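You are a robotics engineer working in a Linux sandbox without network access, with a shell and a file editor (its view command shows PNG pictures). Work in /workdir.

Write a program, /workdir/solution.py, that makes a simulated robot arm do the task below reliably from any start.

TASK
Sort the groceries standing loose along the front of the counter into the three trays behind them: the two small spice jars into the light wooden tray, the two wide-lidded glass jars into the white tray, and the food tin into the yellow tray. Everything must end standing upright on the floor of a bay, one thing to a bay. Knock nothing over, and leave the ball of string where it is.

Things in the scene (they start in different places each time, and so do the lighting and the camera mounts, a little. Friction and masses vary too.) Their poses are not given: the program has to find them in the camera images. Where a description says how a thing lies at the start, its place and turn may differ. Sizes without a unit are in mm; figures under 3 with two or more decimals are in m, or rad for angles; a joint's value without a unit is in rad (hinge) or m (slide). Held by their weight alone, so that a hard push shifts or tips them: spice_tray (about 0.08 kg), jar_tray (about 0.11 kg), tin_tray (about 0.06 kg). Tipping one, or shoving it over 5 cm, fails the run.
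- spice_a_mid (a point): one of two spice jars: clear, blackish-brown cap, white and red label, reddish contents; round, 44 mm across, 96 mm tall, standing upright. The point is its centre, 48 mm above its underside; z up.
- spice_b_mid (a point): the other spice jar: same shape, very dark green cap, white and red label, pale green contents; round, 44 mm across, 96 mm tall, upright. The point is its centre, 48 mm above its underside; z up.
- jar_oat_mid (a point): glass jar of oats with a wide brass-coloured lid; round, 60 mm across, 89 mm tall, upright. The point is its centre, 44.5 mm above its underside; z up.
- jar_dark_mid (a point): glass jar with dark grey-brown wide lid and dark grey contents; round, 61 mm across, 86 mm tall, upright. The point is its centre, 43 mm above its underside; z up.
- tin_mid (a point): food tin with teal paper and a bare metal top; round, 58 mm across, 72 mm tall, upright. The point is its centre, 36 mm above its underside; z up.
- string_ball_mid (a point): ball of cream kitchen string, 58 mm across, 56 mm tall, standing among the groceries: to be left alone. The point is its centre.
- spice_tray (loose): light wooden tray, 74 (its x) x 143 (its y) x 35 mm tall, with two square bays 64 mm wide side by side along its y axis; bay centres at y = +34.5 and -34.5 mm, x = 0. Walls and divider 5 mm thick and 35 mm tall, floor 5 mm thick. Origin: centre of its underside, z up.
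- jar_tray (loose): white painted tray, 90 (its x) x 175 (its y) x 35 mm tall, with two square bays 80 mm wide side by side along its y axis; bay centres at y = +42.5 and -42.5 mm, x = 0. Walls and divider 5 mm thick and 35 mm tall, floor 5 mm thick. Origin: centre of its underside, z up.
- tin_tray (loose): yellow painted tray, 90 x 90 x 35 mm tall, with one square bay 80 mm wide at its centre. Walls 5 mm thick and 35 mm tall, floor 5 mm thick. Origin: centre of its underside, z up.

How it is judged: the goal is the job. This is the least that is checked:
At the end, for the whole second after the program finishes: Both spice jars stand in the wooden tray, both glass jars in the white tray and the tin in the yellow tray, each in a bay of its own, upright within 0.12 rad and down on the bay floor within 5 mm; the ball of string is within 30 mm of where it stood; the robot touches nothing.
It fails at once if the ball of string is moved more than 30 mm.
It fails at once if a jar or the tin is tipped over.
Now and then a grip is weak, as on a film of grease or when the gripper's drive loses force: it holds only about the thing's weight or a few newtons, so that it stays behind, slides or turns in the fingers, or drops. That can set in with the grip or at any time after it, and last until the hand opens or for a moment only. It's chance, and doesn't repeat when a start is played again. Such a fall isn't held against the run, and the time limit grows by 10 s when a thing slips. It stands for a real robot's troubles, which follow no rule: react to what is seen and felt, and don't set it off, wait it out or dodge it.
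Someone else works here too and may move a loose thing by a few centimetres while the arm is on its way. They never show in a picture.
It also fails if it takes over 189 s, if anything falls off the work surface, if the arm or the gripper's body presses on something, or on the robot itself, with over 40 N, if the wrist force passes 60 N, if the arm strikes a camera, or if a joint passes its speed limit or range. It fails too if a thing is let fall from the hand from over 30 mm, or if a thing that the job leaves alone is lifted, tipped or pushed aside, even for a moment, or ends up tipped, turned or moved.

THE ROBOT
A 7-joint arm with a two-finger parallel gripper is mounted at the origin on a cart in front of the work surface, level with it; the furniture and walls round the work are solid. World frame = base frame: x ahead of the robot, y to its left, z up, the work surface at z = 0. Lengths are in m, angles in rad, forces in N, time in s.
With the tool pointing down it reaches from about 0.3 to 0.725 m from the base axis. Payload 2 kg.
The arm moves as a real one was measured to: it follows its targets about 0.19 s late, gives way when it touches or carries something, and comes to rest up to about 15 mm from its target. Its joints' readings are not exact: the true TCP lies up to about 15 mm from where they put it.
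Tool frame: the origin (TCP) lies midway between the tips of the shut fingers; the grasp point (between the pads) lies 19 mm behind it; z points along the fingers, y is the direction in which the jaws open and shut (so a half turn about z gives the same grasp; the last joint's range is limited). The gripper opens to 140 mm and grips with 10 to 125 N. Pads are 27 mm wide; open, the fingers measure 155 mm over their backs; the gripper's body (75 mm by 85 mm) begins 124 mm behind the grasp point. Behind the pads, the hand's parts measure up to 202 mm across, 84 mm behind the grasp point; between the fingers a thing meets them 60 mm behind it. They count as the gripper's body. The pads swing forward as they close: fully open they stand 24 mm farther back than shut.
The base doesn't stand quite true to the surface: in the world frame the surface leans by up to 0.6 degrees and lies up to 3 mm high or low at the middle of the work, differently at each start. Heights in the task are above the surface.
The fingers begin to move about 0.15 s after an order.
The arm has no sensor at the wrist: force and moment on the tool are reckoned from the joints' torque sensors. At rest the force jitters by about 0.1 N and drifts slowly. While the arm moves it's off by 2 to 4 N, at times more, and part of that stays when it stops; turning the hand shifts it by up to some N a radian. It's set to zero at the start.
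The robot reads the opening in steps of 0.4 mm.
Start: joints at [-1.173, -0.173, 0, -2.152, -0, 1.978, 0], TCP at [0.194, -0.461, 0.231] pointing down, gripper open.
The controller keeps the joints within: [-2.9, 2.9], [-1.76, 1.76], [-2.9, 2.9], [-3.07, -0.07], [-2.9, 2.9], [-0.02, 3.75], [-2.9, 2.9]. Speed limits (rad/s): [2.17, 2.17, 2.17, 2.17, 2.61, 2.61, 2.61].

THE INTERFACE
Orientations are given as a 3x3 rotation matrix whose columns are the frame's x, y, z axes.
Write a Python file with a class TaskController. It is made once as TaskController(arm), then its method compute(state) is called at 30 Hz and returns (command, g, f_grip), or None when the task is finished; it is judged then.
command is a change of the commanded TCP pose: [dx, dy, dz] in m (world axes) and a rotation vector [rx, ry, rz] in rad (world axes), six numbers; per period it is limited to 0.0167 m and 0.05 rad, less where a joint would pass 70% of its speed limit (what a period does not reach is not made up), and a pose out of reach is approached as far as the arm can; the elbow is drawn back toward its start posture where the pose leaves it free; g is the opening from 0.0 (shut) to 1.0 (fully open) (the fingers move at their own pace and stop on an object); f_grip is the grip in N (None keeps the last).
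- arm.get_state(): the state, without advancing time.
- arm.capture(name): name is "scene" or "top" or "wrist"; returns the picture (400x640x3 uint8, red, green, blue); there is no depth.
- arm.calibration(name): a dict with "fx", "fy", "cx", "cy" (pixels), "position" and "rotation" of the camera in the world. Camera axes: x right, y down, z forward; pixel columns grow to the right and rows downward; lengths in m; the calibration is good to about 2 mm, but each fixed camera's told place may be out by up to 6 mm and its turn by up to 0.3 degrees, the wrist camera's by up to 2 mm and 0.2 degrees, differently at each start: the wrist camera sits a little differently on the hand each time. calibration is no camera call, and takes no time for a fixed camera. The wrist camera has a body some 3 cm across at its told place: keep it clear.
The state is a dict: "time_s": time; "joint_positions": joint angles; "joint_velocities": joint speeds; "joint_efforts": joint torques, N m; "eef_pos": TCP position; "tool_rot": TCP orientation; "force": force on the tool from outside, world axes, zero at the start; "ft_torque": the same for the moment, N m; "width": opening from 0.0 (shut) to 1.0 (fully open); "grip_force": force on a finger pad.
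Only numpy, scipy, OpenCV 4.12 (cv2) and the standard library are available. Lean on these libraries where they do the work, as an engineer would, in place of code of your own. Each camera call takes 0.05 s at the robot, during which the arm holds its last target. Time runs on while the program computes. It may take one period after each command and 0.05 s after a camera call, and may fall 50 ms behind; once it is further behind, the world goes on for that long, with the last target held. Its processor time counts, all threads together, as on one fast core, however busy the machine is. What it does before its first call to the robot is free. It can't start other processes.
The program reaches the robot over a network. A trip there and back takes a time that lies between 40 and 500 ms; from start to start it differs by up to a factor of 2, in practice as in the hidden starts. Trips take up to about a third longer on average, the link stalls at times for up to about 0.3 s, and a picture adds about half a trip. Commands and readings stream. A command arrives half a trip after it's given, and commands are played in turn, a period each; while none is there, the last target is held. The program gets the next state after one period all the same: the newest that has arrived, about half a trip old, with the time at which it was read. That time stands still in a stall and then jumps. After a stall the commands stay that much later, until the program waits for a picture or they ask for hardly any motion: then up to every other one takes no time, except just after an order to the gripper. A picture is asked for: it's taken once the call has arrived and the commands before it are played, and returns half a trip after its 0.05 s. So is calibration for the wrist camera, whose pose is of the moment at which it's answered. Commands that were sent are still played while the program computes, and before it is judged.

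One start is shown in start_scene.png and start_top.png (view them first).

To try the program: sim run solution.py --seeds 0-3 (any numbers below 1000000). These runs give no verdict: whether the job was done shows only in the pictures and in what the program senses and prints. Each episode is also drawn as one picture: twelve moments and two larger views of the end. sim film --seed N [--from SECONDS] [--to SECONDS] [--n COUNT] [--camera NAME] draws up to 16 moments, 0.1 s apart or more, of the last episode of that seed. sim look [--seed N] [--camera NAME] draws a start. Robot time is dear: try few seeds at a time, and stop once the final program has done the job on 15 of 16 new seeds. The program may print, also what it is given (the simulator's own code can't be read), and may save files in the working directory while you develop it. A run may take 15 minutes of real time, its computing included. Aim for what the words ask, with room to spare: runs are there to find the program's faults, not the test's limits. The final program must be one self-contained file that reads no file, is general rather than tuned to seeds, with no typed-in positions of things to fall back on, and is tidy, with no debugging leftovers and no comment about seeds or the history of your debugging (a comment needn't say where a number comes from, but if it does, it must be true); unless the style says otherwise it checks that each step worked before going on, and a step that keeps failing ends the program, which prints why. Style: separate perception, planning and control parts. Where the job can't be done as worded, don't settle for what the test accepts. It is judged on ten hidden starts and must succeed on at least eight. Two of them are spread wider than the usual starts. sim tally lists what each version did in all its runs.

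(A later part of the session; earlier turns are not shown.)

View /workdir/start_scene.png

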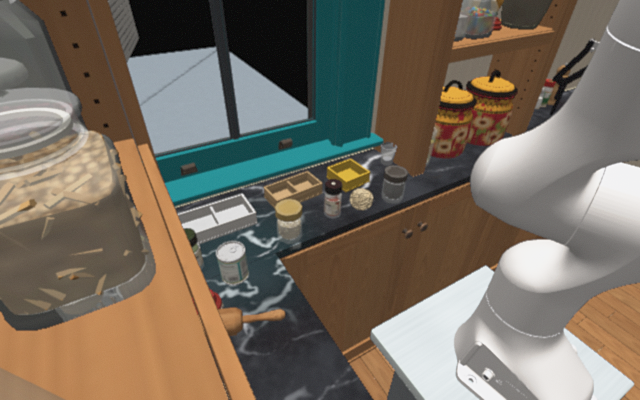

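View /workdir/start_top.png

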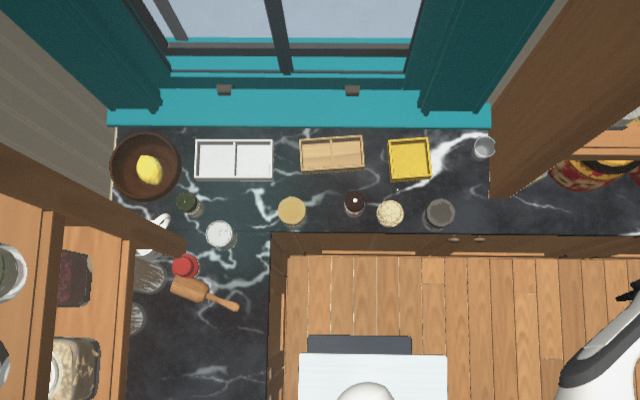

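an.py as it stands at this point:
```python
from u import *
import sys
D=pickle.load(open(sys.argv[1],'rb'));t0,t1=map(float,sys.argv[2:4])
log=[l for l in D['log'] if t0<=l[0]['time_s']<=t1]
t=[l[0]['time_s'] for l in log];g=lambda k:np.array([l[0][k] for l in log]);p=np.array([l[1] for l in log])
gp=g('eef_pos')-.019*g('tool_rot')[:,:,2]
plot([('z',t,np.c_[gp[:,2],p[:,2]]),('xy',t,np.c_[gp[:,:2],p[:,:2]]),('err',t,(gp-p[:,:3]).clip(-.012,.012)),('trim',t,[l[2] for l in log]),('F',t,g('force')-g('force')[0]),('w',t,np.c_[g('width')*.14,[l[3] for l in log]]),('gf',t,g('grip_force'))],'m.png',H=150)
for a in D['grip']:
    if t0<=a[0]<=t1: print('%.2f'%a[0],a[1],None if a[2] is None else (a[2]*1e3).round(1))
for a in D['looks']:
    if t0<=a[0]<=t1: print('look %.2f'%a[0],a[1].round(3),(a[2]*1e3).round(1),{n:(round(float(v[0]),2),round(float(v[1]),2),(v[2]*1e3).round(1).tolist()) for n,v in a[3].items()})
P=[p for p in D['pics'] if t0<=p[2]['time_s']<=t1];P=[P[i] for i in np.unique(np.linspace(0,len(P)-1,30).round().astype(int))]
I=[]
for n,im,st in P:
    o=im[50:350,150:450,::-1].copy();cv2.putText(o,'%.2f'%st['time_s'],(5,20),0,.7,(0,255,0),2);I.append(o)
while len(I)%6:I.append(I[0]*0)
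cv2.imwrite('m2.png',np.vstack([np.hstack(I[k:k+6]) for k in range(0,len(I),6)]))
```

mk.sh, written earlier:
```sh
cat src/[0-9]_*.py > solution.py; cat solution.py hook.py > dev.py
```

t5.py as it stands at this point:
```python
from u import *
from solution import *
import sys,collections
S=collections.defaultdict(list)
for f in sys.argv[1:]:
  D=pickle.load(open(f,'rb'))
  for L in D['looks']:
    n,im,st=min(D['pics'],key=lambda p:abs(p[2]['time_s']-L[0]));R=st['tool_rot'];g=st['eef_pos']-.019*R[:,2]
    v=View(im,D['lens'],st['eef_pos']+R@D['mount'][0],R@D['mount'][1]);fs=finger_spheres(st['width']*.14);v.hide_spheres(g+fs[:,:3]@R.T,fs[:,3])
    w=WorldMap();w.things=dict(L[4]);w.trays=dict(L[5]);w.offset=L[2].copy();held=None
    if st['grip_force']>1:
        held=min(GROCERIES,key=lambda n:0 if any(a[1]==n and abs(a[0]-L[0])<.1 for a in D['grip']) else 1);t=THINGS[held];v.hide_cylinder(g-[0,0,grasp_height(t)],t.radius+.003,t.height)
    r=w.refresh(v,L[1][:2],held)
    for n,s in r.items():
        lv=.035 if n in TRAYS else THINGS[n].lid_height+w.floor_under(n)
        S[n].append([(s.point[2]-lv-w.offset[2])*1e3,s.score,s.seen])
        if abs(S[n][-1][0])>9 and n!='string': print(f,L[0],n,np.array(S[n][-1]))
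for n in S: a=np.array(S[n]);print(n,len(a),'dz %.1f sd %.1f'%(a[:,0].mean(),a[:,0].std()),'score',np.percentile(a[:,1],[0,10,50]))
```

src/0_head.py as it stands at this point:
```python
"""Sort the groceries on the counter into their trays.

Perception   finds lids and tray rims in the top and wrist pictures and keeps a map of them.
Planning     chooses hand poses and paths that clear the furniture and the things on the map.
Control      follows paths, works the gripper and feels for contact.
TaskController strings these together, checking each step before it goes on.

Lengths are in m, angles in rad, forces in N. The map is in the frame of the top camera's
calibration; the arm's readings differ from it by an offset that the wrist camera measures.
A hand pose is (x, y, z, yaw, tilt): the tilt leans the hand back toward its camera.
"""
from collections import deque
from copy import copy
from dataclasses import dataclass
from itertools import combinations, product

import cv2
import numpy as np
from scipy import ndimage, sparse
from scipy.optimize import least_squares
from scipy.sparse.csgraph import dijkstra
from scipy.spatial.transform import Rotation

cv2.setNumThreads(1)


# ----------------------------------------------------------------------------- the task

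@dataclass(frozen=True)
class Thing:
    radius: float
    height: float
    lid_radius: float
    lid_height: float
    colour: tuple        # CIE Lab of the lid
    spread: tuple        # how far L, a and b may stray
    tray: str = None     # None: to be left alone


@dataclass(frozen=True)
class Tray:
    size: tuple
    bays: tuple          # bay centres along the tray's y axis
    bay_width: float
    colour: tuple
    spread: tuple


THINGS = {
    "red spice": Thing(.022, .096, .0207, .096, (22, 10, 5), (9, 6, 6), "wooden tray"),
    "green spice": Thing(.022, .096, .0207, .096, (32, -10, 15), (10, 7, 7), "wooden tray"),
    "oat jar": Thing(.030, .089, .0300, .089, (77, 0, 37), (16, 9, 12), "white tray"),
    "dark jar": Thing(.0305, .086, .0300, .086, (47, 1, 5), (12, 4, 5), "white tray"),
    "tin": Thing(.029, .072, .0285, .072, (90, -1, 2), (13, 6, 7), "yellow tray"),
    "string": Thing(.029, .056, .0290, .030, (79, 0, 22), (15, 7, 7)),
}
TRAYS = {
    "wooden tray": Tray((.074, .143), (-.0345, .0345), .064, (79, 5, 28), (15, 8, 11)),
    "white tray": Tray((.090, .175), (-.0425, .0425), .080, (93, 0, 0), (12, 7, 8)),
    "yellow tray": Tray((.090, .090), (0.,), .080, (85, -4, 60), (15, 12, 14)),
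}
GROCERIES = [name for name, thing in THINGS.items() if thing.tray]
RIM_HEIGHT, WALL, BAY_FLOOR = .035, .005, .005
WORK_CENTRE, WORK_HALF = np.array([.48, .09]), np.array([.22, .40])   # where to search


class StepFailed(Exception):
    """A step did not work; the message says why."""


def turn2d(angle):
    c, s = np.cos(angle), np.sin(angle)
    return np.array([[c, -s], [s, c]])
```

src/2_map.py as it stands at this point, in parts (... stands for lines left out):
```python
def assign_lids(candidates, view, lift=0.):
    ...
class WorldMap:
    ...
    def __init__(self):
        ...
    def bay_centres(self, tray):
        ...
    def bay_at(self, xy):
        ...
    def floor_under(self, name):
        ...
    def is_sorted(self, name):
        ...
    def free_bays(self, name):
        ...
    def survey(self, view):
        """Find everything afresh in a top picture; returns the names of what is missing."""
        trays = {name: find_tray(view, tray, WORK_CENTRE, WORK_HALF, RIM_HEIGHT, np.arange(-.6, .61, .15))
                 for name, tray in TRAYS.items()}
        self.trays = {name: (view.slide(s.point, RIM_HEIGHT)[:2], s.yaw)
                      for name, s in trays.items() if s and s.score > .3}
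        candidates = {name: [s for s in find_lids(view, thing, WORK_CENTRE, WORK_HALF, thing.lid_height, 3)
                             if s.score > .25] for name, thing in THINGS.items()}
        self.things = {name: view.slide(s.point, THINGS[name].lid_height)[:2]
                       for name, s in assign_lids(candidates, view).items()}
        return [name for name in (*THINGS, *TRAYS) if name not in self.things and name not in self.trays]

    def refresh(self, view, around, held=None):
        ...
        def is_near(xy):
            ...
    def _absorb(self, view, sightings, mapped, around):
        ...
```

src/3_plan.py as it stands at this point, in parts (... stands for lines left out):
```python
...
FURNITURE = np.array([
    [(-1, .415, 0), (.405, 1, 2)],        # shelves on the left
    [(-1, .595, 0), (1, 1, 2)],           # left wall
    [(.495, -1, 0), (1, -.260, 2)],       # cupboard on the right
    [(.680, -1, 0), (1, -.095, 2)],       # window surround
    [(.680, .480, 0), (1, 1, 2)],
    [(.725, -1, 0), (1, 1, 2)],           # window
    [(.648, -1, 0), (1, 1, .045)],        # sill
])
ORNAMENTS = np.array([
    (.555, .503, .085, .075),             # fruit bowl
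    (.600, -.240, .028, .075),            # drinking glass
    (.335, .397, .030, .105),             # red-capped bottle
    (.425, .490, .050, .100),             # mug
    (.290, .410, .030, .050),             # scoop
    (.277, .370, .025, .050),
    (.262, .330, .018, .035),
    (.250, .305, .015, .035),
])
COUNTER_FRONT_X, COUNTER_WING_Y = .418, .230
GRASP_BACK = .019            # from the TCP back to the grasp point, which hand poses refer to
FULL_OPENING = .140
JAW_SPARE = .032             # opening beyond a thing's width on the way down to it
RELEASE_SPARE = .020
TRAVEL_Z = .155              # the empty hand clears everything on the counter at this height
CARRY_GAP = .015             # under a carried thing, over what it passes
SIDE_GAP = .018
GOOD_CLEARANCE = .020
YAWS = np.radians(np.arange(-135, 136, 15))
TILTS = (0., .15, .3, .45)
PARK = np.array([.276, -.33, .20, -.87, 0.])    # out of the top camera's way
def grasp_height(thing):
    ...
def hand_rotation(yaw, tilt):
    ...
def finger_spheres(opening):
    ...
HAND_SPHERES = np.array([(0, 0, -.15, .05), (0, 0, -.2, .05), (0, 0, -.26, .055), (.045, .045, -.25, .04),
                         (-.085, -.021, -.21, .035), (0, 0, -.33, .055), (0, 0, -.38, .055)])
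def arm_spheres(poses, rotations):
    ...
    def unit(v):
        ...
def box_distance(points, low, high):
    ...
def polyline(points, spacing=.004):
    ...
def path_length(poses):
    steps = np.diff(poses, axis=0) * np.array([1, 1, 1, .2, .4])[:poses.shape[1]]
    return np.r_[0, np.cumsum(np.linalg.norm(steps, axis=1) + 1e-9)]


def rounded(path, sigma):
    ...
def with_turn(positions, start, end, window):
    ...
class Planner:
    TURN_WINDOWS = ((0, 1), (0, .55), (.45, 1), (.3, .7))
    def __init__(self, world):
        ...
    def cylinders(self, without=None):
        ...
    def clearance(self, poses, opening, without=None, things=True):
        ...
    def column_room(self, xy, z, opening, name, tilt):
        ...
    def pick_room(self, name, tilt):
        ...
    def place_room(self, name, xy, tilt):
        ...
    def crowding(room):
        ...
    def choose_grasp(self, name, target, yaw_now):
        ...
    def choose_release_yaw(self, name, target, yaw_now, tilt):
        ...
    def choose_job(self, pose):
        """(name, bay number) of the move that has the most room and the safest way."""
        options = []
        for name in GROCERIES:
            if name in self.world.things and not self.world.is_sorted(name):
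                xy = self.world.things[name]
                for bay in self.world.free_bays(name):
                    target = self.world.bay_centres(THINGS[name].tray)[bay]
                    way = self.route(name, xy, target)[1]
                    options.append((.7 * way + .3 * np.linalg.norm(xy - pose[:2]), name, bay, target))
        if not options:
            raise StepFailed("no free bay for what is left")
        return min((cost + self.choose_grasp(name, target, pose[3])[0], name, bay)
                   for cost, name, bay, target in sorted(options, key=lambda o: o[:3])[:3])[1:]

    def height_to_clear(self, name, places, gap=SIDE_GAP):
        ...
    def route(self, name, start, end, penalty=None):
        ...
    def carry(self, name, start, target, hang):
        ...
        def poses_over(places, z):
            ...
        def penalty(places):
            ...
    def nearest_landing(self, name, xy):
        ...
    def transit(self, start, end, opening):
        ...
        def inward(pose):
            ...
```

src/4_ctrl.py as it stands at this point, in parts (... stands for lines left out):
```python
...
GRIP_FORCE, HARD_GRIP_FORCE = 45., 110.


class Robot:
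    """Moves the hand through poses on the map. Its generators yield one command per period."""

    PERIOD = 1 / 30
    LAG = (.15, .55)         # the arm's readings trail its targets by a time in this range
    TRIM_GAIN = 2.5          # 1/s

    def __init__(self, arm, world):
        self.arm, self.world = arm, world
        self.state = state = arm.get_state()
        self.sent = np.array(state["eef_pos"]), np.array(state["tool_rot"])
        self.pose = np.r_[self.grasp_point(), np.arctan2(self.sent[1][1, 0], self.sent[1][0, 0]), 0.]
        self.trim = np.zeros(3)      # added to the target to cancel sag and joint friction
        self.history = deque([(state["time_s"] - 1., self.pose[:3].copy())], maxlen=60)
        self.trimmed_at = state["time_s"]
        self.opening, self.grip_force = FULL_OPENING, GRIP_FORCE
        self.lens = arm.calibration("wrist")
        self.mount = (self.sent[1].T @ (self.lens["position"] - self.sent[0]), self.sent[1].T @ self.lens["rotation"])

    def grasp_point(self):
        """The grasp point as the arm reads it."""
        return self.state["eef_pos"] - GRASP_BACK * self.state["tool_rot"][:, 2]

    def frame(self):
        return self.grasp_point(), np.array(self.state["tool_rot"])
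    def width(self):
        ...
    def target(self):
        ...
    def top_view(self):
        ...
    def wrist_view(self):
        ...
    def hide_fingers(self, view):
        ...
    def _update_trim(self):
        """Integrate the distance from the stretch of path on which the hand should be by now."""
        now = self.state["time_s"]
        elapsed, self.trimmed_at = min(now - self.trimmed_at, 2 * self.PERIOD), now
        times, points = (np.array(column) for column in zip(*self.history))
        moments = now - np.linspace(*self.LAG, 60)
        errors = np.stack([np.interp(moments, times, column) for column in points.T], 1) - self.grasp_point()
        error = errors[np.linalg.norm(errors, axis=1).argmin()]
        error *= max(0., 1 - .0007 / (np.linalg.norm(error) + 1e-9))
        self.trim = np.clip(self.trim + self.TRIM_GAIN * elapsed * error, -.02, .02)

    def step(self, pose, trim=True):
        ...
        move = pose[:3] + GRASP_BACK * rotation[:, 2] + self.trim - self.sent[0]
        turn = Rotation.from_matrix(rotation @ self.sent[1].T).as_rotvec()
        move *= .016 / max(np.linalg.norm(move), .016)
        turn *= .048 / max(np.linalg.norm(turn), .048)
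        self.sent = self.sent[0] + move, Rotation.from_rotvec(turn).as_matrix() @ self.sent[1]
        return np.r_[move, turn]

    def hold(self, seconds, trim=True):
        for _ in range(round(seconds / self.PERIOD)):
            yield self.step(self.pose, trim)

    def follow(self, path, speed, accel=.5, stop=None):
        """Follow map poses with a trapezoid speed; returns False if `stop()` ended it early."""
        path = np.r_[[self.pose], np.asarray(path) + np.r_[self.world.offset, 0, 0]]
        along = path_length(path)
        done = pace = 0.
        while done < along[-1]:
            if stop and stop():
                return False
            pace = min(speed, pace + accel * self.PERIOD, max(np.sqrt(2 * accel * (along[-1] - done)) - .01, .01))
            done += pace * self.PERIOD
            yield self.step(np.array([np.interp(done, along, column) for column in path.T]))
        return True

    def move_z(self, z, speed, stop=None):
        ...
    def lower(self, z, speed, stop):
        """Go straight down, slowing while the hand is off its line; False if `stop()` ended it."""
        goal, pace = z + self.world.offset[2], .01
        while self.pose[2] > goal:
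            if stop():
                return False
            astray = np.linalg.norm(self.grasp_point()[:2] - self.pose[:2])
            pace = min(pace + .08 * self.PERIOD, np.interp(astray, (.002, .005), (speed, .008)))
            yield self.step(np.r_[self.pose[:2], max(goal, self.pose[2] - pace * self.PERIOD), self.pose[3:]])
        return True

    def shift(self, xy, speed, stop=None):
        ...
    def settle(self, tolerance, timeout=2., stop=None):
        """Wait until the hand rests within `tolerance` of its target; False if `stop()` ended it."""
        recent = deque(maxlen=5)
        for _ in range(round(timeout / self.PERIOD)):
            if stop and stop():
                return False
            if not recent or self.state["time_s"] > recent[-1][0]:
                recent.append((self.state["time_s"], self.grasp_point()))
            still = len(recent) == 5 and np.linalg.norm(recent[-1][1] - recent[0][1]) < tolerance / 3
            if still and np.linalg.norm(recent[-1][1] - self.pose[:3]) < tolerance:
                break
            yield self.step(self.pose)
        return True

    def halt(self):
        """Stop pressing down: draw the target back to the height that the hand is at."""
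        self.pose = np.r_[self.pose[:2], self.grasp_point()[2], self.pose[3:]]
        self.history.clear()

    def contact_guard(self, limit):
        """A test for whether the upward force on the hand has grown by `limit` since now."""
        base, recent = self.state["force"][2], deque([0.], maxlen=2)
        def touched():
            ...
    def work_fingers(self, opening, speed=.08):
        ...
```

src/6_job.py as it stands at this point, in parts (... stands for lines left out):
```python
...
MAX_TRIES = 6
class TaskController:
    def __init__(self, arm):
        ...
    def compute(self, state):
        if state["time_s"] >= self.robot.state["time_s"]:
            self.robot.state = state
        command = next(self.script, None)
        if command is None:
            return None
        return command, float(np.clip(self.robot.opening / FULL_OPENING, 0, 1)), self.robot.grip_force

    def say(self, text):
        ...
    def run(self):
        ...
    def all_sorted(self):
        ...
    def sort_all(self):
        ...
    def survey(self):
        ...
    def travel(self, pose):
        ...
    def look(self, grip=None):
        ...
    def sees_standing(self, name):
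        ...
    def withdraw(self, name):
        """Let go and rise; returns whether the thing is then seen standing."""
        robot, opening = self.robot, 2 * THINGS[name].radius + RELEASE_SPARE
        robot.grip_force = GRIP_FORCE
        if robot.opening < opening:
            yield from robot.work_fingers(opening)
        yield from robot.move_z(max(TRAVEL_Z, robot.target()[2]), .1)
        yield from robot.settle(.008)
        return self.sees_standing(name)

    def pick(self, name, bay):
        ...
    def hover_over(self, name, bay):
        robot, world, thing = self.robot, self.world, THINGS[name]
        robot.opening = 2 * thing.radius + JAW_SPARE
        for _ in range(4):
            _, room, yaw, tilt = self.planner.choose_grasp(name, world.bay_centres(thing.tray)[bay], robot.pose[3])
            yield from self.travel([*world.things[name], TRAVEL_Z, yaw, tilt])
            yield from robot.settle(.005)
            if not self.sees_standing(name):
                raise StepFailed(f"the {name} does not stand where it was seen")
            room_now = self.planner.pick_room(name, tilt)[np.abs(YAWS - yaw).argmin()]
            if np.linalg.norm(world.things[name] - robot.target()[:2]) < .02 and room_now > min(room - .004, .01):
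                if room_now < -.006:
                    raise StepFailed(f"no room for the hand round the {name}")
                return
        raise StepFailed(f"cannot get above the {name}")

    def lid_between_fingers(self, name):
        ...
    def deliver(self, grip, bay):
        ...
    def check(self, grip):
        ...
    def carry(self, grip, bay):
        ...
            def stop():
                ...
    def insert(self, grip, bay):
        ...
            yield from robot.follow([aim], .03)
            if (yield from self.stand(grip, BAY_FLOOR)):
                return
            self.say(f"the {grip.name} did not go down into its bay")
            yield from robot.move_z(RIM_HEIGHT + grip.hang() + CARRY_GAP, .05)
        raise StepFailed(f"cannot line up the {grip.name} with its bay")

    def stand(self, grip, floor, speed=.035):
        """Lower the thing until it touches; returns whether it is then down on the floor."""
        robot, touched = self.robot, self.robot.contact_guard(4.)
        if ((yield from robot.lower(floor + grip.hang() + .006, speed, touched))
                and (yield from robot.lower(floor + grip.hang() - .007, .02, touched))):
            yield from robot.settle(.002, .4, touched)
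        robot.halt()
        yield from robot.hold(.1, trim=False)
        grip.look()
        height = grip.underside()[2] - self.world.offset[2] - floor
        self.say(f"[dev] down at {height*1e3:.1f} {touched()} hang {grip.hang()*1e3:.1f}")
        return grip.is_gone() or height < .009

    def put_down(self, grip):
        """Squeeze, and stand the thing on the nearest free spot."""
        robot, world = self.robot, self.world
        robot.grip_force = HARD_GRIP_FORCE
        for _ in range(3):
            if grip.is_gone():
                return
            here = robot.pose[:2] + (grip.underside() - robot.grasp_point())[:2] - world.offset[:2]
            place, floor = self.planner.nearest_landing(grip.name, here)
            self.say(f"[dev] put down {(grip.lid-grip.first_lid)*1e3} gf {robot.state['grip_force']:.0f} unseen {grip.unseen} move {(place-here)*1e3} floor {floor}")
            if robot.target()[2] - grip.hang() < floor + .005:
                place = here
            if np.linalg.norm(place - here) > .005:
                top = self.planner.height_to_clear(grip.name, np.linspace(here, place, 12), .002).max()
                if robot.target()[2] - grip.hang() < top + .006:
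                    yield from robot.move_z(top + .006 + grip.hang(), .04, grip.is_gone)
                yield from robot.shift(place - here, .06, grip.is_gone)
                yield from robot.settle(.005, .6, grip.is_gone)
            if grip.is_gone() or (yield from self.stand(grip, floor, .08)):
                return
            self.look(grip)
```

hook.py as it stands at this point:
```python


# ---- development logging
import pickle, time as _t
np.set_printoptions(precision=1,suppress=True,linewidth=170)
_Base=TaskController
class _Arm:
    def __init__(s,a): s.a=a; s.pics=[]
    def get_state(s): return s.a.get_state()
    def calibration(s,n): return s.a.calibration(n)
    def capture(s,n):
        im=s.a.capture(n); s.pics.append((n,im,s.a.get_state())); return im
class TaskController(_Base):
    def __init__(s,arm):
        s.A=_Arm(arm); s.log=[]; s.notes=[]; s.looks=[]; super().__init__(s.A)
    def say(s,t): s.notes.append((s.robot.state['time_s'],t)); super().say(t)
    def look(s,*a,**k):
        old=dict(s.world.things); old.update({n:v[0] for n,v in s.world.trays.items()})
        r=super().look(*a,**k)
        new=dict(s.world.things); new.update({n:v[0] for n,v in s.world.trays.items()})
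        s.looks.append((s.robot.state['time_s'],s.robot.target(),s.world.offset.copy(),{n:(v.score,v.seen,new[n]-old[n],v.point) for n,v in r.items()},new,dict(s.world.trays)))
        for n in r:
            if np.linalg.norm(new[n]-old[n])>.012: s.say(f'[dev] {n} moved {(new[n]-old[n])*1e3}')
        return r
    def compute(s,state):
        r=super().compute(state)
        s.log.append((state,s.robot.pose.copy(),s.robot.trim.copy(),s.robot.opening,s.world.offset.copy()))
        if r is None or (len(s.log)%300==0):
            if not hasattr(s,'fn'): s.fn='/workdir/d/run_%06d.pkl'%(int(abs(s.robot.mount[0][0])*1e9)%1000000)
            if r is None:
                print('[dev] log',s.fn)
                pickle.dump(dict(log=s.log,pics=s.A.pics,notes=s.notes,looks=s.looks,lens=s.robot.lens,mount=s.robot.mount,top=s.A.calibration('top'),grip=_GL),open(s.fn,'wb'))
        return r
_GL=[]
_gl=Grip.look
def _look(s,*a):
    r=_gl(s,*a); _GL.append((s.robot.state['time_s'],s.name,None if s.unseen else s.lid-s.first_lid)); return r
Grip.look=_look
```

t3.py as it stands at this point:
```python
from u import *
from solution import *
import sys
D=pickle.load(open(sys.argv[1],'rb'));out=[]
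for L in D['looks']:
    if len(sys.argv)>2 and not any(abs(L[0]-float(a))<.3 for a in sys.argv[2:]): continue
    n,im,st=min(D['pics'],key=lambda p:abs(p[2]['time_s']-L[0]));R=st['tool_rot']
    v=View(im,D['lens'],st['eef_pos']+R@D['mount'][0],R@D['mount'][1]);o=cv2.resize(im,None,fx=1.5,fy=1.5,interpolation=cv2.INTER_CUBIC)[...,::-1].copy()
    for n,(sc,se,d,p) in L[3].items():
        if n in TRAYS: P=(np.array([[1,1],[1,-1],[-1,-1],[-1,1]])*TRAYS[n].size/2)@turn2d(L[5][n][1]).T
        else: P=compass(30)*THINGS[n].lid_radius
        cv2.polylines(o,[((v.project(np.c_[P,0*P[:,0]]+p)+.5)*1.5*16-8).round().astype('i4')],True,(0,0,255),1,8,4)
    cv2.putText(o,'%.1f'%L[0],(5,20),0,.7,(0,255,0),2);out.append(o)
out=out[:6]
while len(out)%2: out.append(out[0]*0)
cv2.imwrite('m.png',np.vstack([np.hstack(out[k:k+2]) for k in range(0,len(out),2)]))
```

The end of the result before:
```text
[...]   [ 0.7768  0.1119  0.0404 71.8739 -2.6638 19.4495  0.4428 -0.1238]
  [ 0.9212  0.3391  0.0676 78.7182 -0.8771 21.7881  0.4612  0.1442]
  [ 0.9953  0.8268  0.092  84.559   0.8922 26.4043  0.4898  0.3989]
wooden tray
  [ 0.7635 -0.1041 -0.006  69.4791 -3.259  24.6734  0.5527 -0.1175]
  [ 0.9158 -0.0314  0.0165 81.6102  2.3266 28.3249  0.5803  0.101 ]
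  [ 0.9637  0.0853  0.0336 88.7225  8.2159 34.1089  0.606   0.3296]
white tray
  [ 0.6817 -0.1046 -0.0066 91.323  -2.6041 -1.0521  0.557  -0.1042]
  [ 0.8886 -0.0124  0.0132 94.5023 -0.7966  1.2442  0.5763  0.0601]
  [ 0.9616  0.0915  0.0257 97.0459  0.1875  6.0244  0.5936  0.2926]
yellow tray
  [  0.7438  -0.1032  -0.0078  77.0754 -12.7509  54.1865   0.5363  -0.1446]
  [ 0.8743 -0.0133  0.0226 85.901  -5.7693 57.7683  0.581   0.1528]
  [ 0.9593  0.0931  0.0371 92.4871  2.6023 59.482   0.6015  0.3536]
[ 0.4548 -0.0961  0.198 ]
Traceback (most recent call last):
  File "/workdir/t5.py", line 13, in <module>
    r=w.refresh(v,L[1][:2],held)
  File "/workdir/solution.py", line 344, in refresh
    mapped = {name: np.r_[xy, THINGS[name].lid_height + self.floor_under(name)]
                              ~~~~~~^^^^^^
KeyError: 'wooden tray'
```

```bash
cd /workdir; sed -i 's/w.things=dict(L\[4\])/w.things={k:a for k,a in L[4].items() if k in THINGS}/' t5.py; python3 t5.py d/run*.pkl; rm d/run_490*; sim run dev.py --seeds 2-5
```

```text
red spice 28 dz 2.0 sd 0.4 score [0.9117 0.9371 0.9567]
tin 7 dz 0.1 sd 1.2 score [0.8463 0.8558 0.8845]
string 7 dz 5.0 sd 2.9 score [0.678  0.7337 0.8448]
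white tray 9 dz -0.8 sd 1.7 score [0.6081 0.8463 0.9328]
oat jar 32 dz -4.0 sd 1.8 score [0.8479 0.8497 0.953 ]
wooden tray 17 dz 0.3 sd 0.6 score [0.813  0.8575 0.9554]
yellow tray 3 dz 0.5 sd 4.3 score [0.7492 0.7513 0.7597]
green spice 12 dz -1.3 sd 0.2 score [0.8486 0.8571 0.8774]
dark jar 1 dz 2.7 sd 0.0 score [0.7729 0.7729 0.7729]
seed 2: stopped at 125.86 s: the program stopped with an error, or used up its computing time (125.86 s, 7.72 s of it while the program computed)
  peaks (forces smoothed over 0.04 s; joint_speed as a share of its limit): {'wrist_N': 6.25, 'joint_speed': 0.55}; upsets: ['spice_a was moved 19 mm at 51.7 s']
  printed:
    Traceback (most recent call last):
      File "/workdir/dev.py", line 1160, in compute
        pickle.dump(dict(log=s.log,pics=s.A.pics,notes=s.notes,looks=s.looks,lens=s.robot.lens,mount=s.robot.mount,top=s.A.calibration('top'),grip=_GL),open(s.fn,'wb'))
        ~~~~~~~~~~~^^^^^^^^^^^^^^^^^^^^^^^^^^^^^^^^^^^^^^^^^^^^^^^^^^^^^^^^^^^^^^^^^^^^^^^^^^^^^^^^^^^^^^^^^^^^^^^^^^^^^^^^^^^^^^^^^^^^^^^^^^^^^^^^^^^^^^^^^^^^^^^^^^^^^
    OSError: [Errno 27] File too large
      17.4 s  [dev] down at -4.1 False hang 68.6
      19.9 s  the oat jar stands in the white tray
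      29.0 s  [dev] put down [0. 0. 0.] gf 19 unseen 0 move [0. 0.] floor 0.0
      30.0 s  [dev] down at -1.5 False hang 71.2
      30.0 s  the grip on the green spice failed
      47.3 s  [dev] down at -1.8 False hang 74.0
      49.6 s  the green spice stands in the wooden tray
      53.3 s  [dev] red spice moved [16.2 -8.5]
      73.5 s  [dev] down at 0.3 False hang 73.9
      75.8 s  the red spice stands in the wooden tray
      94.7 s  [dev] down at -1.3 False hang 59.5
      97.1 s  the tin stands in the yellow tray
     118.8 s  [dev] down at -2.3 False hang 63.6
     121.2 s  the dark jar stands in the white tray
     124.6 s  done: all five stand in their bays
    [dev] log /workdir/d/run_491326.pkl
seed 3: ran (113.26 s, 7.77 s of it while the program computed)
  peaks (forces smoothed over 0.04 s; joint_speed as a share of its limit): {'wrist_N': 5.65, 'joint_speed': 0.52}; upsets: ['spice_a was moved 25 mm at 4.3 s']
  printed:
       6.4 s  [dev] red spice moved [-11.1  23.3]
      23.2 s  [dev] down at 2.4 False hang 70.6
      25.4 s  the red spice stands in the wooden tray
      41.6 s  [dev] down at 2.6 False hang 71.5
      43.8 s  the green spice stands in the wooden tray
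      60.5 s  [dev] down at -0.5 False hang 62.3
      62.9 s  the dark jar stands in the white tray
      80.0 s  [dev] down at -0.5 False hang 59.0
      82.4 s  the tin stands in the yellow tray
     105.3 s  [dev] down at -0.6 False hang 66.2
     107.7 s  the oat jar stands in the white tray
     110.7 s  done: all five stand in their bays
    [dev] log /workdir/d/run_490353.pkl
seed 4: ran (106.18 s, 6.94 s of it while the program computed)
  peaks (forces smoothed over 0.04 s; joint_speed as a share of its limit): {'wrist_N': 5.48, 'joint_speed': 0.49}
  printed:
      20.2 s  [dev] down at 1.9 False hang 72.5
      22.4 s  the red spice stands in the wooden tray
      38.8 s  [dev] down at -1.0 False hang 71.1
      41.1 s  the green spice stands in the wooden tray
      60.8 s  [dev] down at -4.3 False hang 65.9
      63.1 s  the oat jar stands in the white tray
      79.6 s  [dev] down at -3.9 False hang 61.2
      82.1 s  the dark jar stands in the white tray
      97.0 s  [dev] down at -1.6 False hang 59.1
      99.4 s  the tin stands in the yellow tray
     103.5 s  done: all five stand in their bays
    [dev] log /workdir/d/run_490002.pkl
seed 5: stopped at 124.95 s: the program stopped with an error, or used up its computing time (124.95 s, 7.94 s of it while the program computed)
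  peaks (forces smoothed over 0.04 s; joint_speed as a share of its limit): {'wrist_N': 5.62, 'joint_speed': 0.7}
  printed:
    Traceback (most recent call last):
      File "/workdir/dev.py", line 1160, in compute
        pickle.dump(dict(log=s.log,pics=s.A.pics,notes=s.notes,looks=s.looks,lens=s.robot.lens,mount=s.robot.mount,top=s.A.calibration('top'),grip=_GL),open(s.fn,'wb'))
        ~~~~~~~~~~~^^^^^^^^^^^^^^^^^^^^^^^^^^^^^^^^^^^^^^^^^^^^^^^^^^^^^^^^^^^^^^^^^^^^^^^^^^^^^^^^^^^^^^^^^^^^^^^^^^^^^^^^^^^^^^^^^^^^^^^^^^^^^^^^^^^^^^^^^^^^^^^^^^^^^
    OSError: [Errno 27] File too large
      14.5 s  [dev] put down [-0.   0.  -0.1] gf 17 unseen 0 move [0.7 0.2] floor 0.005
      16.3 s  [dev] down at -17.0 False hang 83.5
      16.3 s  the grip on the tin failed
      18.6 s  the tin stands in the yellow tray
      34.8 s  [dev] down at 0.7 False hang 70.2
      37.0 s  the green spice stands in the wooden tray
      52.3 s  [dev] down at -2.1 False hang 62.6
      54.7 s  the dark jar stands in the white tray
      65.7 s  [dev] put down [ 0.1  0.1 -0.1] gf 14 unseen 0 move [0. 0.] floor 0.0
      68.9 s  [dev] down at -9.6 False hang 81.0
      68.9 s  the grip on the red spice failed
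      90.8 s  [dev] down at -0.0 True hang 75.8
      93.0 s  the red spice stands in the wooden tray
     117.3 s  [dev] down at -3.2 False hang 67.7
     119.6 s  the oat jar stands in the white tray
     123.7 s  done: all five stand in their bays
    [dev] log /workdir/d/run_488761.pkl
seed 2 drawn, picture: /workdir/pics/film_12_2.png
seed 3 drawn, picture: /workdir/pics/film_12_3.png
seed 4 drawn, picture: /workdir/pics/film_12_4.png
seed 5 drawn, picture: /workdir/pics/film_12_5.png
4 run
```

```bash
cd /workdir; rm d/run_491326.pkl d/run_488761.pkl; python3 an.py d/run_490002.pkl 0 44 | grep look | cut -c1-260
```

View /workdir/m.png

View /workdir/pics/film_12_5.png

```text
look 7.38 [ 0.454  0.229  0.152 -1.047  0.   ] [ 8.5 -8.8  3. ] {'red spice': (0.95, 1.0, [1.6, 0.4]), 'green spice': (0.88, 1.0, [-1.1, -1.1]), 'oat jar': (0.98, 1.0, [-1.3, -3.2]), 'tin': (0.85, 0.47, [6.1, -10.0]), 'wooden tray': (0.98, 1.0, [-0.3, 0.3])}
look 13.30 [ 0.464  0.218  0.089 -1.047  0.   ] [ 8.9 -6.7  2.9] {'green spice': (0.84, 1.0, [0.2, 0.0]), 'oat jar': (0.91, 0.85, [-0.1, -0.1]), 'wooden tray': (0.79, 1.0, [0.9, 0.6])}
look 16.77 [ 0.554  0.3    0.123 -1.047  0.   ] [ 11.7 -10.7   2.4] {'green spice': (0.82, 1.0, [1.1, 0.8]), 'oat jar': (0.91, 1.0, [0.6, 0.1]), 'wooden tray': (0.75, 0.7, [0.0, -0.7])}
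look 17.83 [ 0.557  0.292  0.116 -1.047  0.   ] [ 10.7 -10.7   1.9] {'green spice': (0.81, 1.0, [0.3, 0.0]), 'oat jar': (0.9, 1.0, [0.0, -0.1]), 'wooden tray': (0.73, 0.73, [0.2, 0.1])}
look 22.44 [ 0.556  0.294  0.153 -1.047  0.   ] [ 11.1 -11.9   4. ] {'red spice': (0.82, 1.0, [-0.0, -0.6]), 'green spice': (0.82, 1.0, [0.6, 0.6]), 'oat jar': (0.9, 1.0, [1.2, 0.9]), 'wooden tray': (0.71, 0.79, [0.2, 0.3])}
look 25.89 [0.445 0.305 0.157 0.524 0.3  ] [ 7.3 -6.6  2.4] {'red spice': (0.94, 0.53, [-0.1, -0.6]), 'green spice': (0.84, 1.0, [-0.2, -0.2]), 'oat jar': (0.95, 1.0, [1.3, 0.5]), 'wooden tray': (0.77, 0.41, [0.2, 2.9])}
look 30.61 [0.442 0.308 0.089 0.524 0.3  ] [ 6.2 -4.8  2.7] {'oat jar': (0.87, 0.88, [-0.1, 0.2])}
look 34.66 [0.556 0.376 0.121 1.309 0.3  ] [ 11.3 -13.6   3.4] {'red spice': (0.82, 1.0, [0.6, 0.2]), 'oat jar': (0.89, 1.0, [-1.2, 0.4]), 'wooden tray': (0.7, 0.69, [0.8, -1.0])}
look 35.74 [0.564 0.367 0.115 1.309 0.3  ] [  9.7 -12.5   3. ] {'red spice': (0.84, 0.92, [0.3, 0.0]), 'oat jar': (0.89, 1.0, [0.3, -0.1]), 'wooden tray': (0.66, 0.65, [0.2, 0.1])}
look 41.12 [0.563 0.37  0.157 1.309 0.3  ] [  9.6 -14.3   0.6] {'red spice': (0.81, 1.0, [0.2, -0.9]), 'green spice': (0.74, 1.0, [0.2, 0.8]), 'oat jar': (0.86, 1.0, [-0.3, -0.2]), 'wooden tray': (0.65, 0.69, [-0.0, -1.1])}
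```

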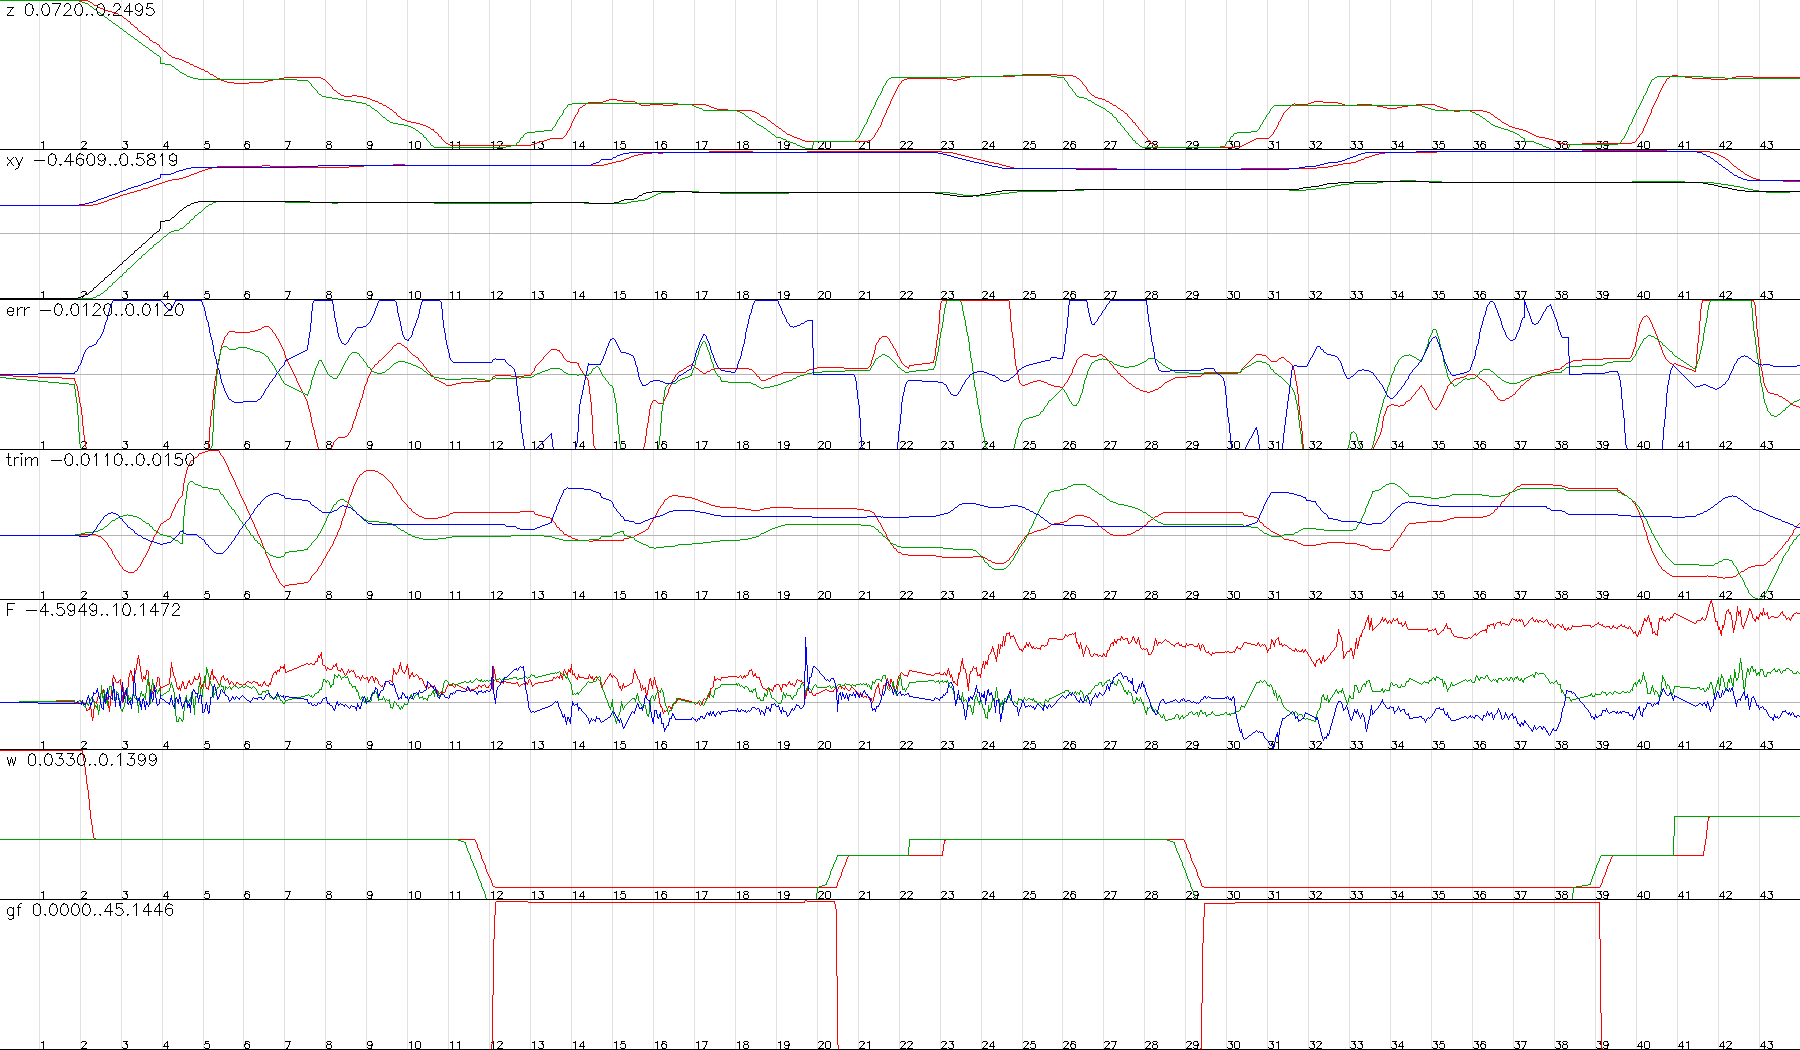

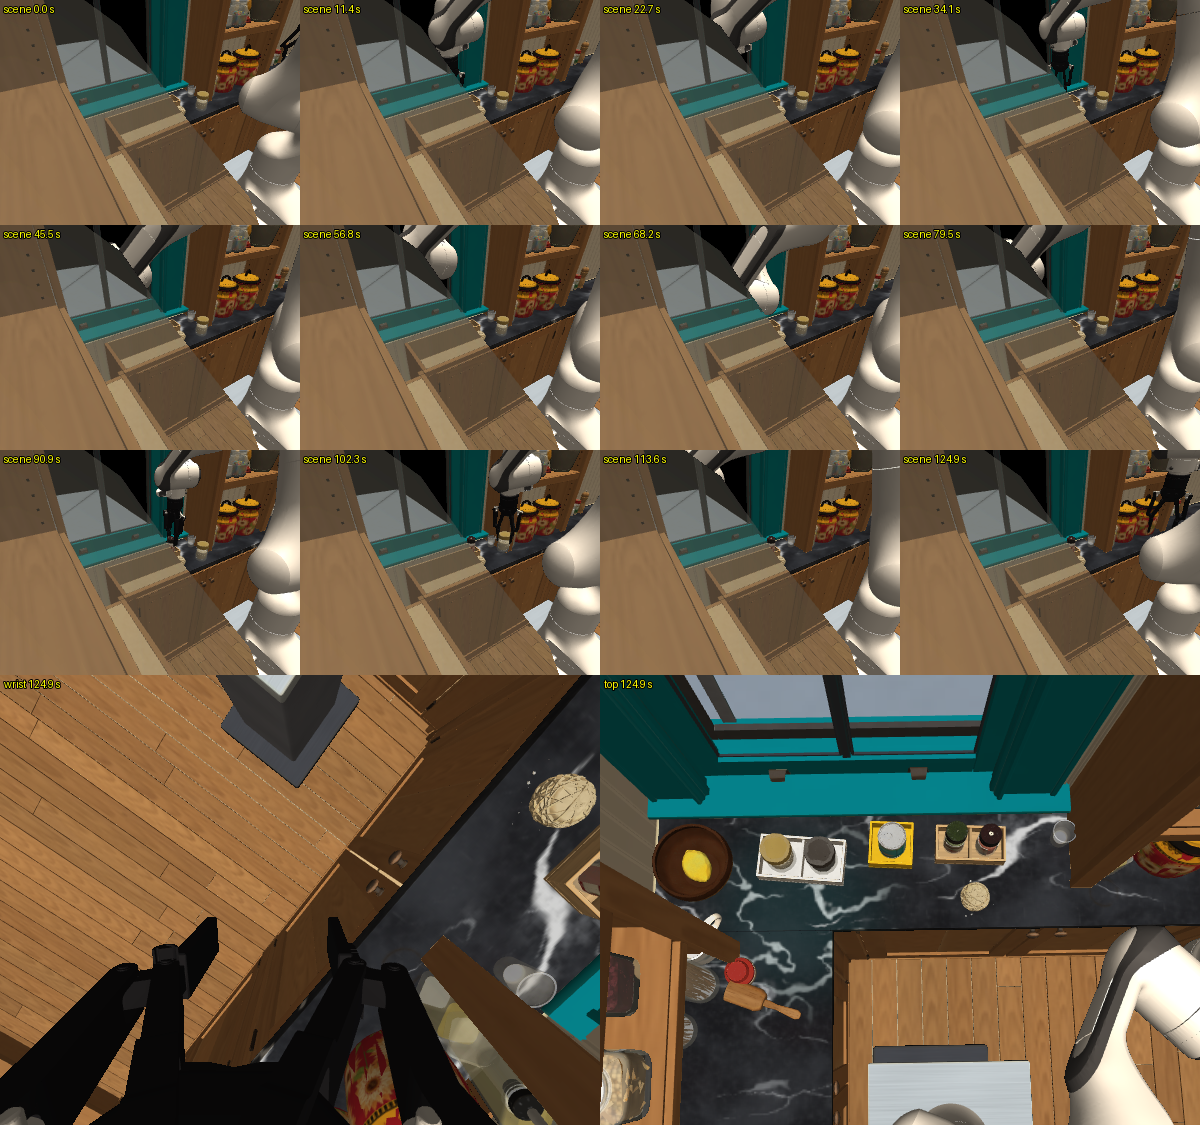

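```bash
cd /workdir; python3 - <<'E'
s=open('src/0_head.py').read()
s=s.replace('"red spice": Thing(.022, .096, .0207','"red spice": Thing(.022, .096, .0208').replace(".089, .0300",".089, .0296").replace(".086, .0300",".086, .0297").replace(".072, .0285",".072, .0284")
open('src/0_head.py','w').write(s)
s=open('src/2_map.py').read()
s=s.replace("if s.score > .25]","if s.score > .35]")
open('src/2_map.py','w').write(s)
s=open('src/3_plan.py').read()
s=s.replace("np.array([1, 1, 1, .2, .4])","np.array([1, 1, 1, .25, .5])")
s=s.replace("""        return min((cost + self.choose_grasp(name, target, pose[3])[0], name, bay)
                   for cost, name, bay, target in sorted(options, key=lambda o: o[:3])[:3])[1:]""","""        best = (np.inf,)
        for cost, name, bay, target in sorted(options, key=lambda option: option[:3]):
            if cost < best[0]:
                best = min(best, (cost + self.choose_grasp(name, target, pose[3])[0], name, bay))
        return best[1:]""")
open('src/3_plan.py','w').write(s)
s=open('src/4_ctrl.py').read()
s=s.replace("""        self.trimmed_at = state["time_s"]
""","""        self.stale = 0               # periods since the last fresh reading
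        self.trim_from = 0.          # no trimming before this time
""")
s=s.replace('''    def grasp_point(self):''','''    def receive(self, state):
        fresh = state["time_s"] > self.state["time_s"]
        if fresh:
            if self.stale > 2:
                self.trim_from = state["time_s"] + .5
            self.state = state
        self.stale = 0 if fresh else self.stale + 1

    def grasp_point(self):''')
s=s.replace("""        elapsed, self.trimmed_at = min(now - self.trimmed_at, 2 * self.PERIOD), now
""","""        if self.stale or now < self.trim_from:
            return
""")
s=s.replace("""        self.trim = np.clip(self.trim + self.TRIM_GAIN * elapsed * error, -.02, .02)""","""        gain = np.interp(np.linalg.norm(errors[-1] - errors[0]), (.03, .1), (self.TRIM_GAIN, self.TRIM_GAIN / 3))
        self.trim = np.clip(self.trim + gain * self.PERIOD * error, -.02, .02)""").replace("TRIM_GAIN = 2.5","TRIM_GAIN = 2.2")
s=s.replace('''    def hold(self, seconds''','''    def await_link(self):
        """Hold still while the link stalls, so that no blind commands pile up."""
        while self.stale > 2:
            yield self.step(self.pose)

    def hold(self, seconds''')
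s=s.replace("""        while done < along[-1]:
""","""        while done < along[-1]:
            yield from self.await_link()
""").replace("""        while self.pose[2] > goal:
""","""        while self.pose[2] > goal:
            yield from self.await_link()
""").replace("pace + .08 * self.PERIOD","pace + .15 * self.PERIOD")
s=s.replace("""            yield self.step(self.pose)
        return True

    def halt""","""            yield self.step(self.pose)
        self._resync_rotation()
        return True

    def _resync_rotation(self):
        \"\"\"The arm does not make up for a turn that its joint speed limits cut short, so ask for it again.\"\"\"
        resting = np.abs(self.state["joint_velocities"]).max() < .1
        if resting and Rotation.from_matrix(self.state["tool_rot"] @ self.sent[1].T).magnitude() > .08:
            self.sent = self.sent[0], np.array(self.state["tool_rot"])

    def halt""")
open('src/4_ctrl.py','w').write(s)
s=open('src/6_job.py').read()
s=s.replace("""        if state["time_s"] >= self.robot.state["time_s"]:
            self.robot.state = state
""","""        self.robot.receive(state)
""")
s=s.replace("""            yield from robot.settle(.005)
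            if not self.sees""","""            yield from robot.settle(.01)
            if not self.sees""").replace("yield from robot.settle(.008)\n        return self.sees","yield from robot.settle(.012)\n        return self.sees")
s=s.replace("""            if grip.is_gone() or (yield from self.stand(grip, floor, .08)):""","""            if not floor and robot.target()[2] > grip.hang() + .012:
                yield from robot.move_z(grip.hang() + .012, .1, grip.is_gone)
            if grip.is_gone() or (yield from self.stand(grip, floor)):""")
s=s.replace("def stand(self, grip, floor, speed=.035):","def stand(self, grip, floor):").replace(".006, speed, touched",".006, .04, touched")
open('src/6_job.py','w').write(s)
s=open('hook.py').read()
s=s.replace("s.pics.append((n,im,s.a.get_state()))","s.pics.append((n,im,s.a.get_state()))").replace("pics=s.A.pics,","pics=[(n,cv2.imencode('.jpg',im,[1,97,cv2.IMWRITE_JPEG_SAMPLING_FACTOR,cv2.IMWRITE_JPEG_SAMPLING_FACTOR_444])[1],st) for n,im,st in s.A.pics],")
s=s.replace("print('[dev] log',s.fn)","print('[dev] log',s.fn,'qd',max((np.abs(l[0]['joint_velocities']).max(),l[0]['time_s']) for l in s.log))")
open('hook.py','w').write(s)
s=open('u.py').read()
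s+='''
def load(f):
    D=pickle.load(open(f,'rb'));D['pics']=[(n,cv2.imdecode(i,1) if i.ndim<3 else i,st) for n,i,st in D['pics']];return D
'''
open('u.py','w').write(s)
E
sed -i "s/pickle.load(open(sys.argv\[1\],'rb'))/load(sys.argv[1])/; s/pickle.load(open(f,'rb'))/load(f)/" an.py t3.py t5.py; sh mk.sh; sim run dev.py --seeds 6-11 | grep -v "stands in\|drawn"
```

```text
seed 6: ran (109.93 s, 7.42 s of it while the program computed)
  peaks (forces smoothed over 0.04 s; joint_speed as a share of its limit): {'wrist_N': 5.84, 'joint_speed': 0.4}
  printed:
      17.4 s  [dev] down at -0.1 False hang 72.3
      34.5 s  [dev] down at -0.2 False hang 67.4
      52.0 s  [dev] down at 2.4 False hang 58.7
      60.2 s  [dev] put down [0. 0. 0.] gf 15 unseen 0 move [0. 0.] floor 0.0
      61.2 s  [dev] down at -0.4 False hang 60.7
      61.2 s  the grip on the dark jar failed
      75.8 s  [dev] put down [-0.1 -0.  -0.2] gf 46 unseen 0 move [-0.3 -3.8] floor 0.005
      78.4 s  [dev] down at -1.7 False hang 66.0
      78.4 s  cannot see the white tray
     102.0 s  [dev] down at 1.2 False hang 70.3
     107.1 s  done: all five stand in their bays
    [dev] log /workdir/d/run_489827.pkl qd (np.float64(0.8606448035970782), 81.9417)
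seed 7: ran (114.27 s, 7.48 s of it while the program computed)
  peaks (forces smoothed over 0.04 s; joint_speed as a share of its limit): {'wrist_N': 6.63, 'joint_speed': 0.37}
  printed:
      17.0 s  [dev] down at -1.4 False hang 71.6
      35.2 s  [dev] down at 0.9 False hang 60.9
      52.7 s  [dev] down at 0.1 False hang 74.0
      73.8 s  [dev] down at -1.6 False hang 72.2
      84.2 s  [dev] put down [0. 0. 0.] gf 10 unseen 0 move [0. 0.] floor 0.0
      85.2 s  [dev] down at -0.5 False hang 60.7
      85.2 s  the grip on the dark jar failed
     105.0 s  [dev] down at -3.2 False hang 64.6
     111.5 s  done: all five stand in their bays
    [dev] log /workdir/d/run_488157.pkl qd (np.float64(0.9762195370845297), 109.4083)
seed 8: ran (106.55 s, 9.37 s of it while the program computed)
  peaks (forces smoothed over 0.04 s; joint_speed as a share of its limit): {'wrist_N': 5.88, 'joint_speed': 0.4}; upsets: ['spice_a was moved 16 mm at 58.4 s']
  printed:
      16.6 s  [dev] down at 1.6 False hang 61.7
      32.2 s  [dev] down at 1.1 False hang 60.7
      47.8 s  [dev] put down [ 0.1 -0.2 -0.5] gf 44 unseen 0 move [-0.4 -6.8] floor 0.005
      52.4 s  [dev] down at 0.4 False hang 73.0
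      52.4 s  cannot see the wooden tray
      71.7 s  [dev] down at 2.0 False hang 64.8
      78.0 s  [dev] red spice moved [16.3 22.1]
      79.2 s  [dev] string moved [10.9 13. ]
      90.1 s  [dev] string moved [ -9.  -25.1]
      90.1 s  [dev] put down [-0.   0.1 -0.1] gf 44 unseen 0 move [ 9.9 -2.9] floor 0.005
      93.8 s  [dev] down at -3.2 False hang 74.6
      93.8 s  cannot see the wooden tray
     103.8 s  giving up: cannot find standing: white tray
    [dev] log /workdir/d/run_492031.pkl qd (np.float64(0.8618981773105889), 55.7667)
seed 9: ran (111.39 s, 8.49 s of it while the program computed)
  peaks (forces smoothed over 0.04 s; joint_speed as a share of its limit): {'wrist_N': 4.4, 'joint_speed': 0.57}; upsets: ['spice_a was moved 22 mm at 4.5 s']
  printed:
       5.0 s  [dev] red spice moved [-19.8 -13.3]
      16.7 s  [dev] down at 0.5 False hang 65.4
      21.1 s  [dev] white tray moved [ 4.9 22.9]
      28.6 s  [dev] white tray moved [ -6.8 -28.9]
      35.7 s  [dev] down at 0.8 False hang 73.3
      58.6 s  [dev] down at 0.8 False hang 67.1
      78.1 s  [dev] down at -0.7 False hang 60.5
     101.3 s  [dev] put down [ 0.2  0.1 -0.3] gf 44 unseen 0 move [-0.7  0.3] floor 0.005
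     103.7 s  [dev] down at 2.7 False hang 76.1
     103.7 s  cannot see the wooden tray
     108.6 s  done: all five stand in their bays
    [dev] log /workdir/d/run_490569.pkl qd (np.float64(1.47859426822042), 63.5167)
seed 10: ran (150.28 s, 8.78 s of it while the program computed)
  peaks (forces smoothed over 0.04 s; joint_speed as a share of its limit): {'wrist_N': 6.52, 'joint_speed': 0.41}
  printed:
      17.5 s  [dev] down at -0.8 False hang 72.8
      28.8 s  [dev] put down [0. 0. 0.] gf 6 unseen 0 move [0. 0.] floor 0.0
      29.7 s  [dev] down at -1.7 False hang 63.4
      29.7 s  the grip on the oat jar failed
      48.7 s  [dev] down at -2.4 False hang 69.7
      58.9 s  [dev] string moved [ -7.8 -16.1]
      61.1 s  [dev] put down [  3.8   0.3 -13.7] gf 46 unseen 0 move [0. 0.] floor 0.0
      63.4 s  [dev] down at 8.7 False hang 60.4
      63.4 s  the grip on the tin failed
      65.8 s  [dev] string moved [15.  16.6]
      73.7 s  [dev] put down [  4.3   0.6 -15.3] gf 46 unseen 0 move [0. 0.] floor 0.0
      76.3 s  [dev] down at -7.1 False hang 77.5
      76.3 s  the grip on the tin failed
      87.0 s  [dev] put down [  4.5   1.2 -16.4] gf 46 unseen 0 move [0. 0.] floor 0.0
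      89.6 s  [dev] down at -5.8 False hang 76.9
      89.6 s  the grip on the tin failed
     100.5 s  [dev] put down [  4.1   0.6 -15.3] gf 46 unseen 0 move [0. 0.] floor 0.0
     103.1 s  [dev] down at 10.5 False hang 59.2
     103.2 s  [dev] put down [-0.1 -0.1 -0.1] gf 110 unseen 0 move [0. 0.] floor 0.0
     104.9 s  [dev] down at -3.2 False hang 59.9
     104.9 s  the grip on the tin failed
     116.0 s  [dev] put down [  4.3   0.7 -15.6] gf 46 unseen 0 move [0. 0.] floor 0.0
     118.6 s  [dev] down at -6.6 False hang 76.6
     118.6 s  the grip on the tin failed
     122.7 s  [dev] red spice moved [15.6 13.7]
     122.7 s  [dev] oat jar moved [ 9.9 11.7]
     122.7 s  [dev] dark jar moved [13.9 13.4]
     131.1 s  [dev] dark jar moved [ 4.8 21.5]
     134.1 s  [dev] down at -0.6 False hang 73.8
     138.0 s  [dev] dark jar moved [ -3.1 -20.1]
     143.5 s  [dev] put down [  4.2   0.5 -15.2] gf 46 unseen 0 move [0. 0.] floor 0.0
     146.1 s  [dev] down at -7.2 False hang 78.4
     146.1 s  the grip on the tin failed
     148.4 s  giving up: 6 tries did not get the tin into its tray
    [dev] log /workdir/d/run_490326.pkl qd (np.float64(1.0749249080849796), 22.5167)
seed 11: ran (134.64 s, 8.23 s of it while the program computed)
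  peaks (forces smoothed over 0.04 s; joint_speed as a share of its limit): {'wrist_N': 7.0, 'joint_speed': 0.51}
  printed:
      13.5 s  [dev] put down [0.  0.1 0.2] gf 44 unseen 0 move [ 2.3 -8.7] floor 0.005
      17.2 s  [dev] down at 1.5 False hang 72.6
      17.2 s  cannot see the wooden tray
      19.4 s  [dev] string moved [ -9.5 -19.1]
      19.4 s  [dev] yellow tray moved [ 2.8 15.3]
      21.8 s  [dev] yellow tray moved [ -5.4 -16. ]
      34.2 s  [dev] down at 2.9 False hang 60.3
      36.5 s  [dev] white tray moved [ 4.1 17.3]
      44.2 s  [dev] put down [0. 0. 0.] gf 9 unseen 0 move [0. 0.] floor 0.0
      45.2 s  [dev] down at -1.4 False hang 63.6
      45.2 s  the grip on the oat jar failed
      60.3 s  [dev] white tray moved [ -2.  -16.2]
      66.1 s  [dev] down at 0.6 True hang 67.2
      75.9 s  [dev] put down [0. 0. 0.] gf 5 unseen 0 move [0. 0.] floor 0.0
      76.9 s  [dev] down at 1.0 False hang 65.5
      76.9 s  the grip on the red spice failed
      95.3 s  [dev] put down [-0.  -0.  -0.2] gf 44 unseen 0 move [ 0.8 -6.9] floor 0.005
      99.6 s  [dev] down at -4.2 False hang 75.6
      99.6 s  cannot see the wooden tray
     124.8 s  [dev] down at -3.1 False hang 62.7
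     131.8 s  done: all five stand in their bays
    [dev] log /workdir/d/run_489191.pkl qd (np.float64(1.3327920837533764), 69.575)
6 run
```

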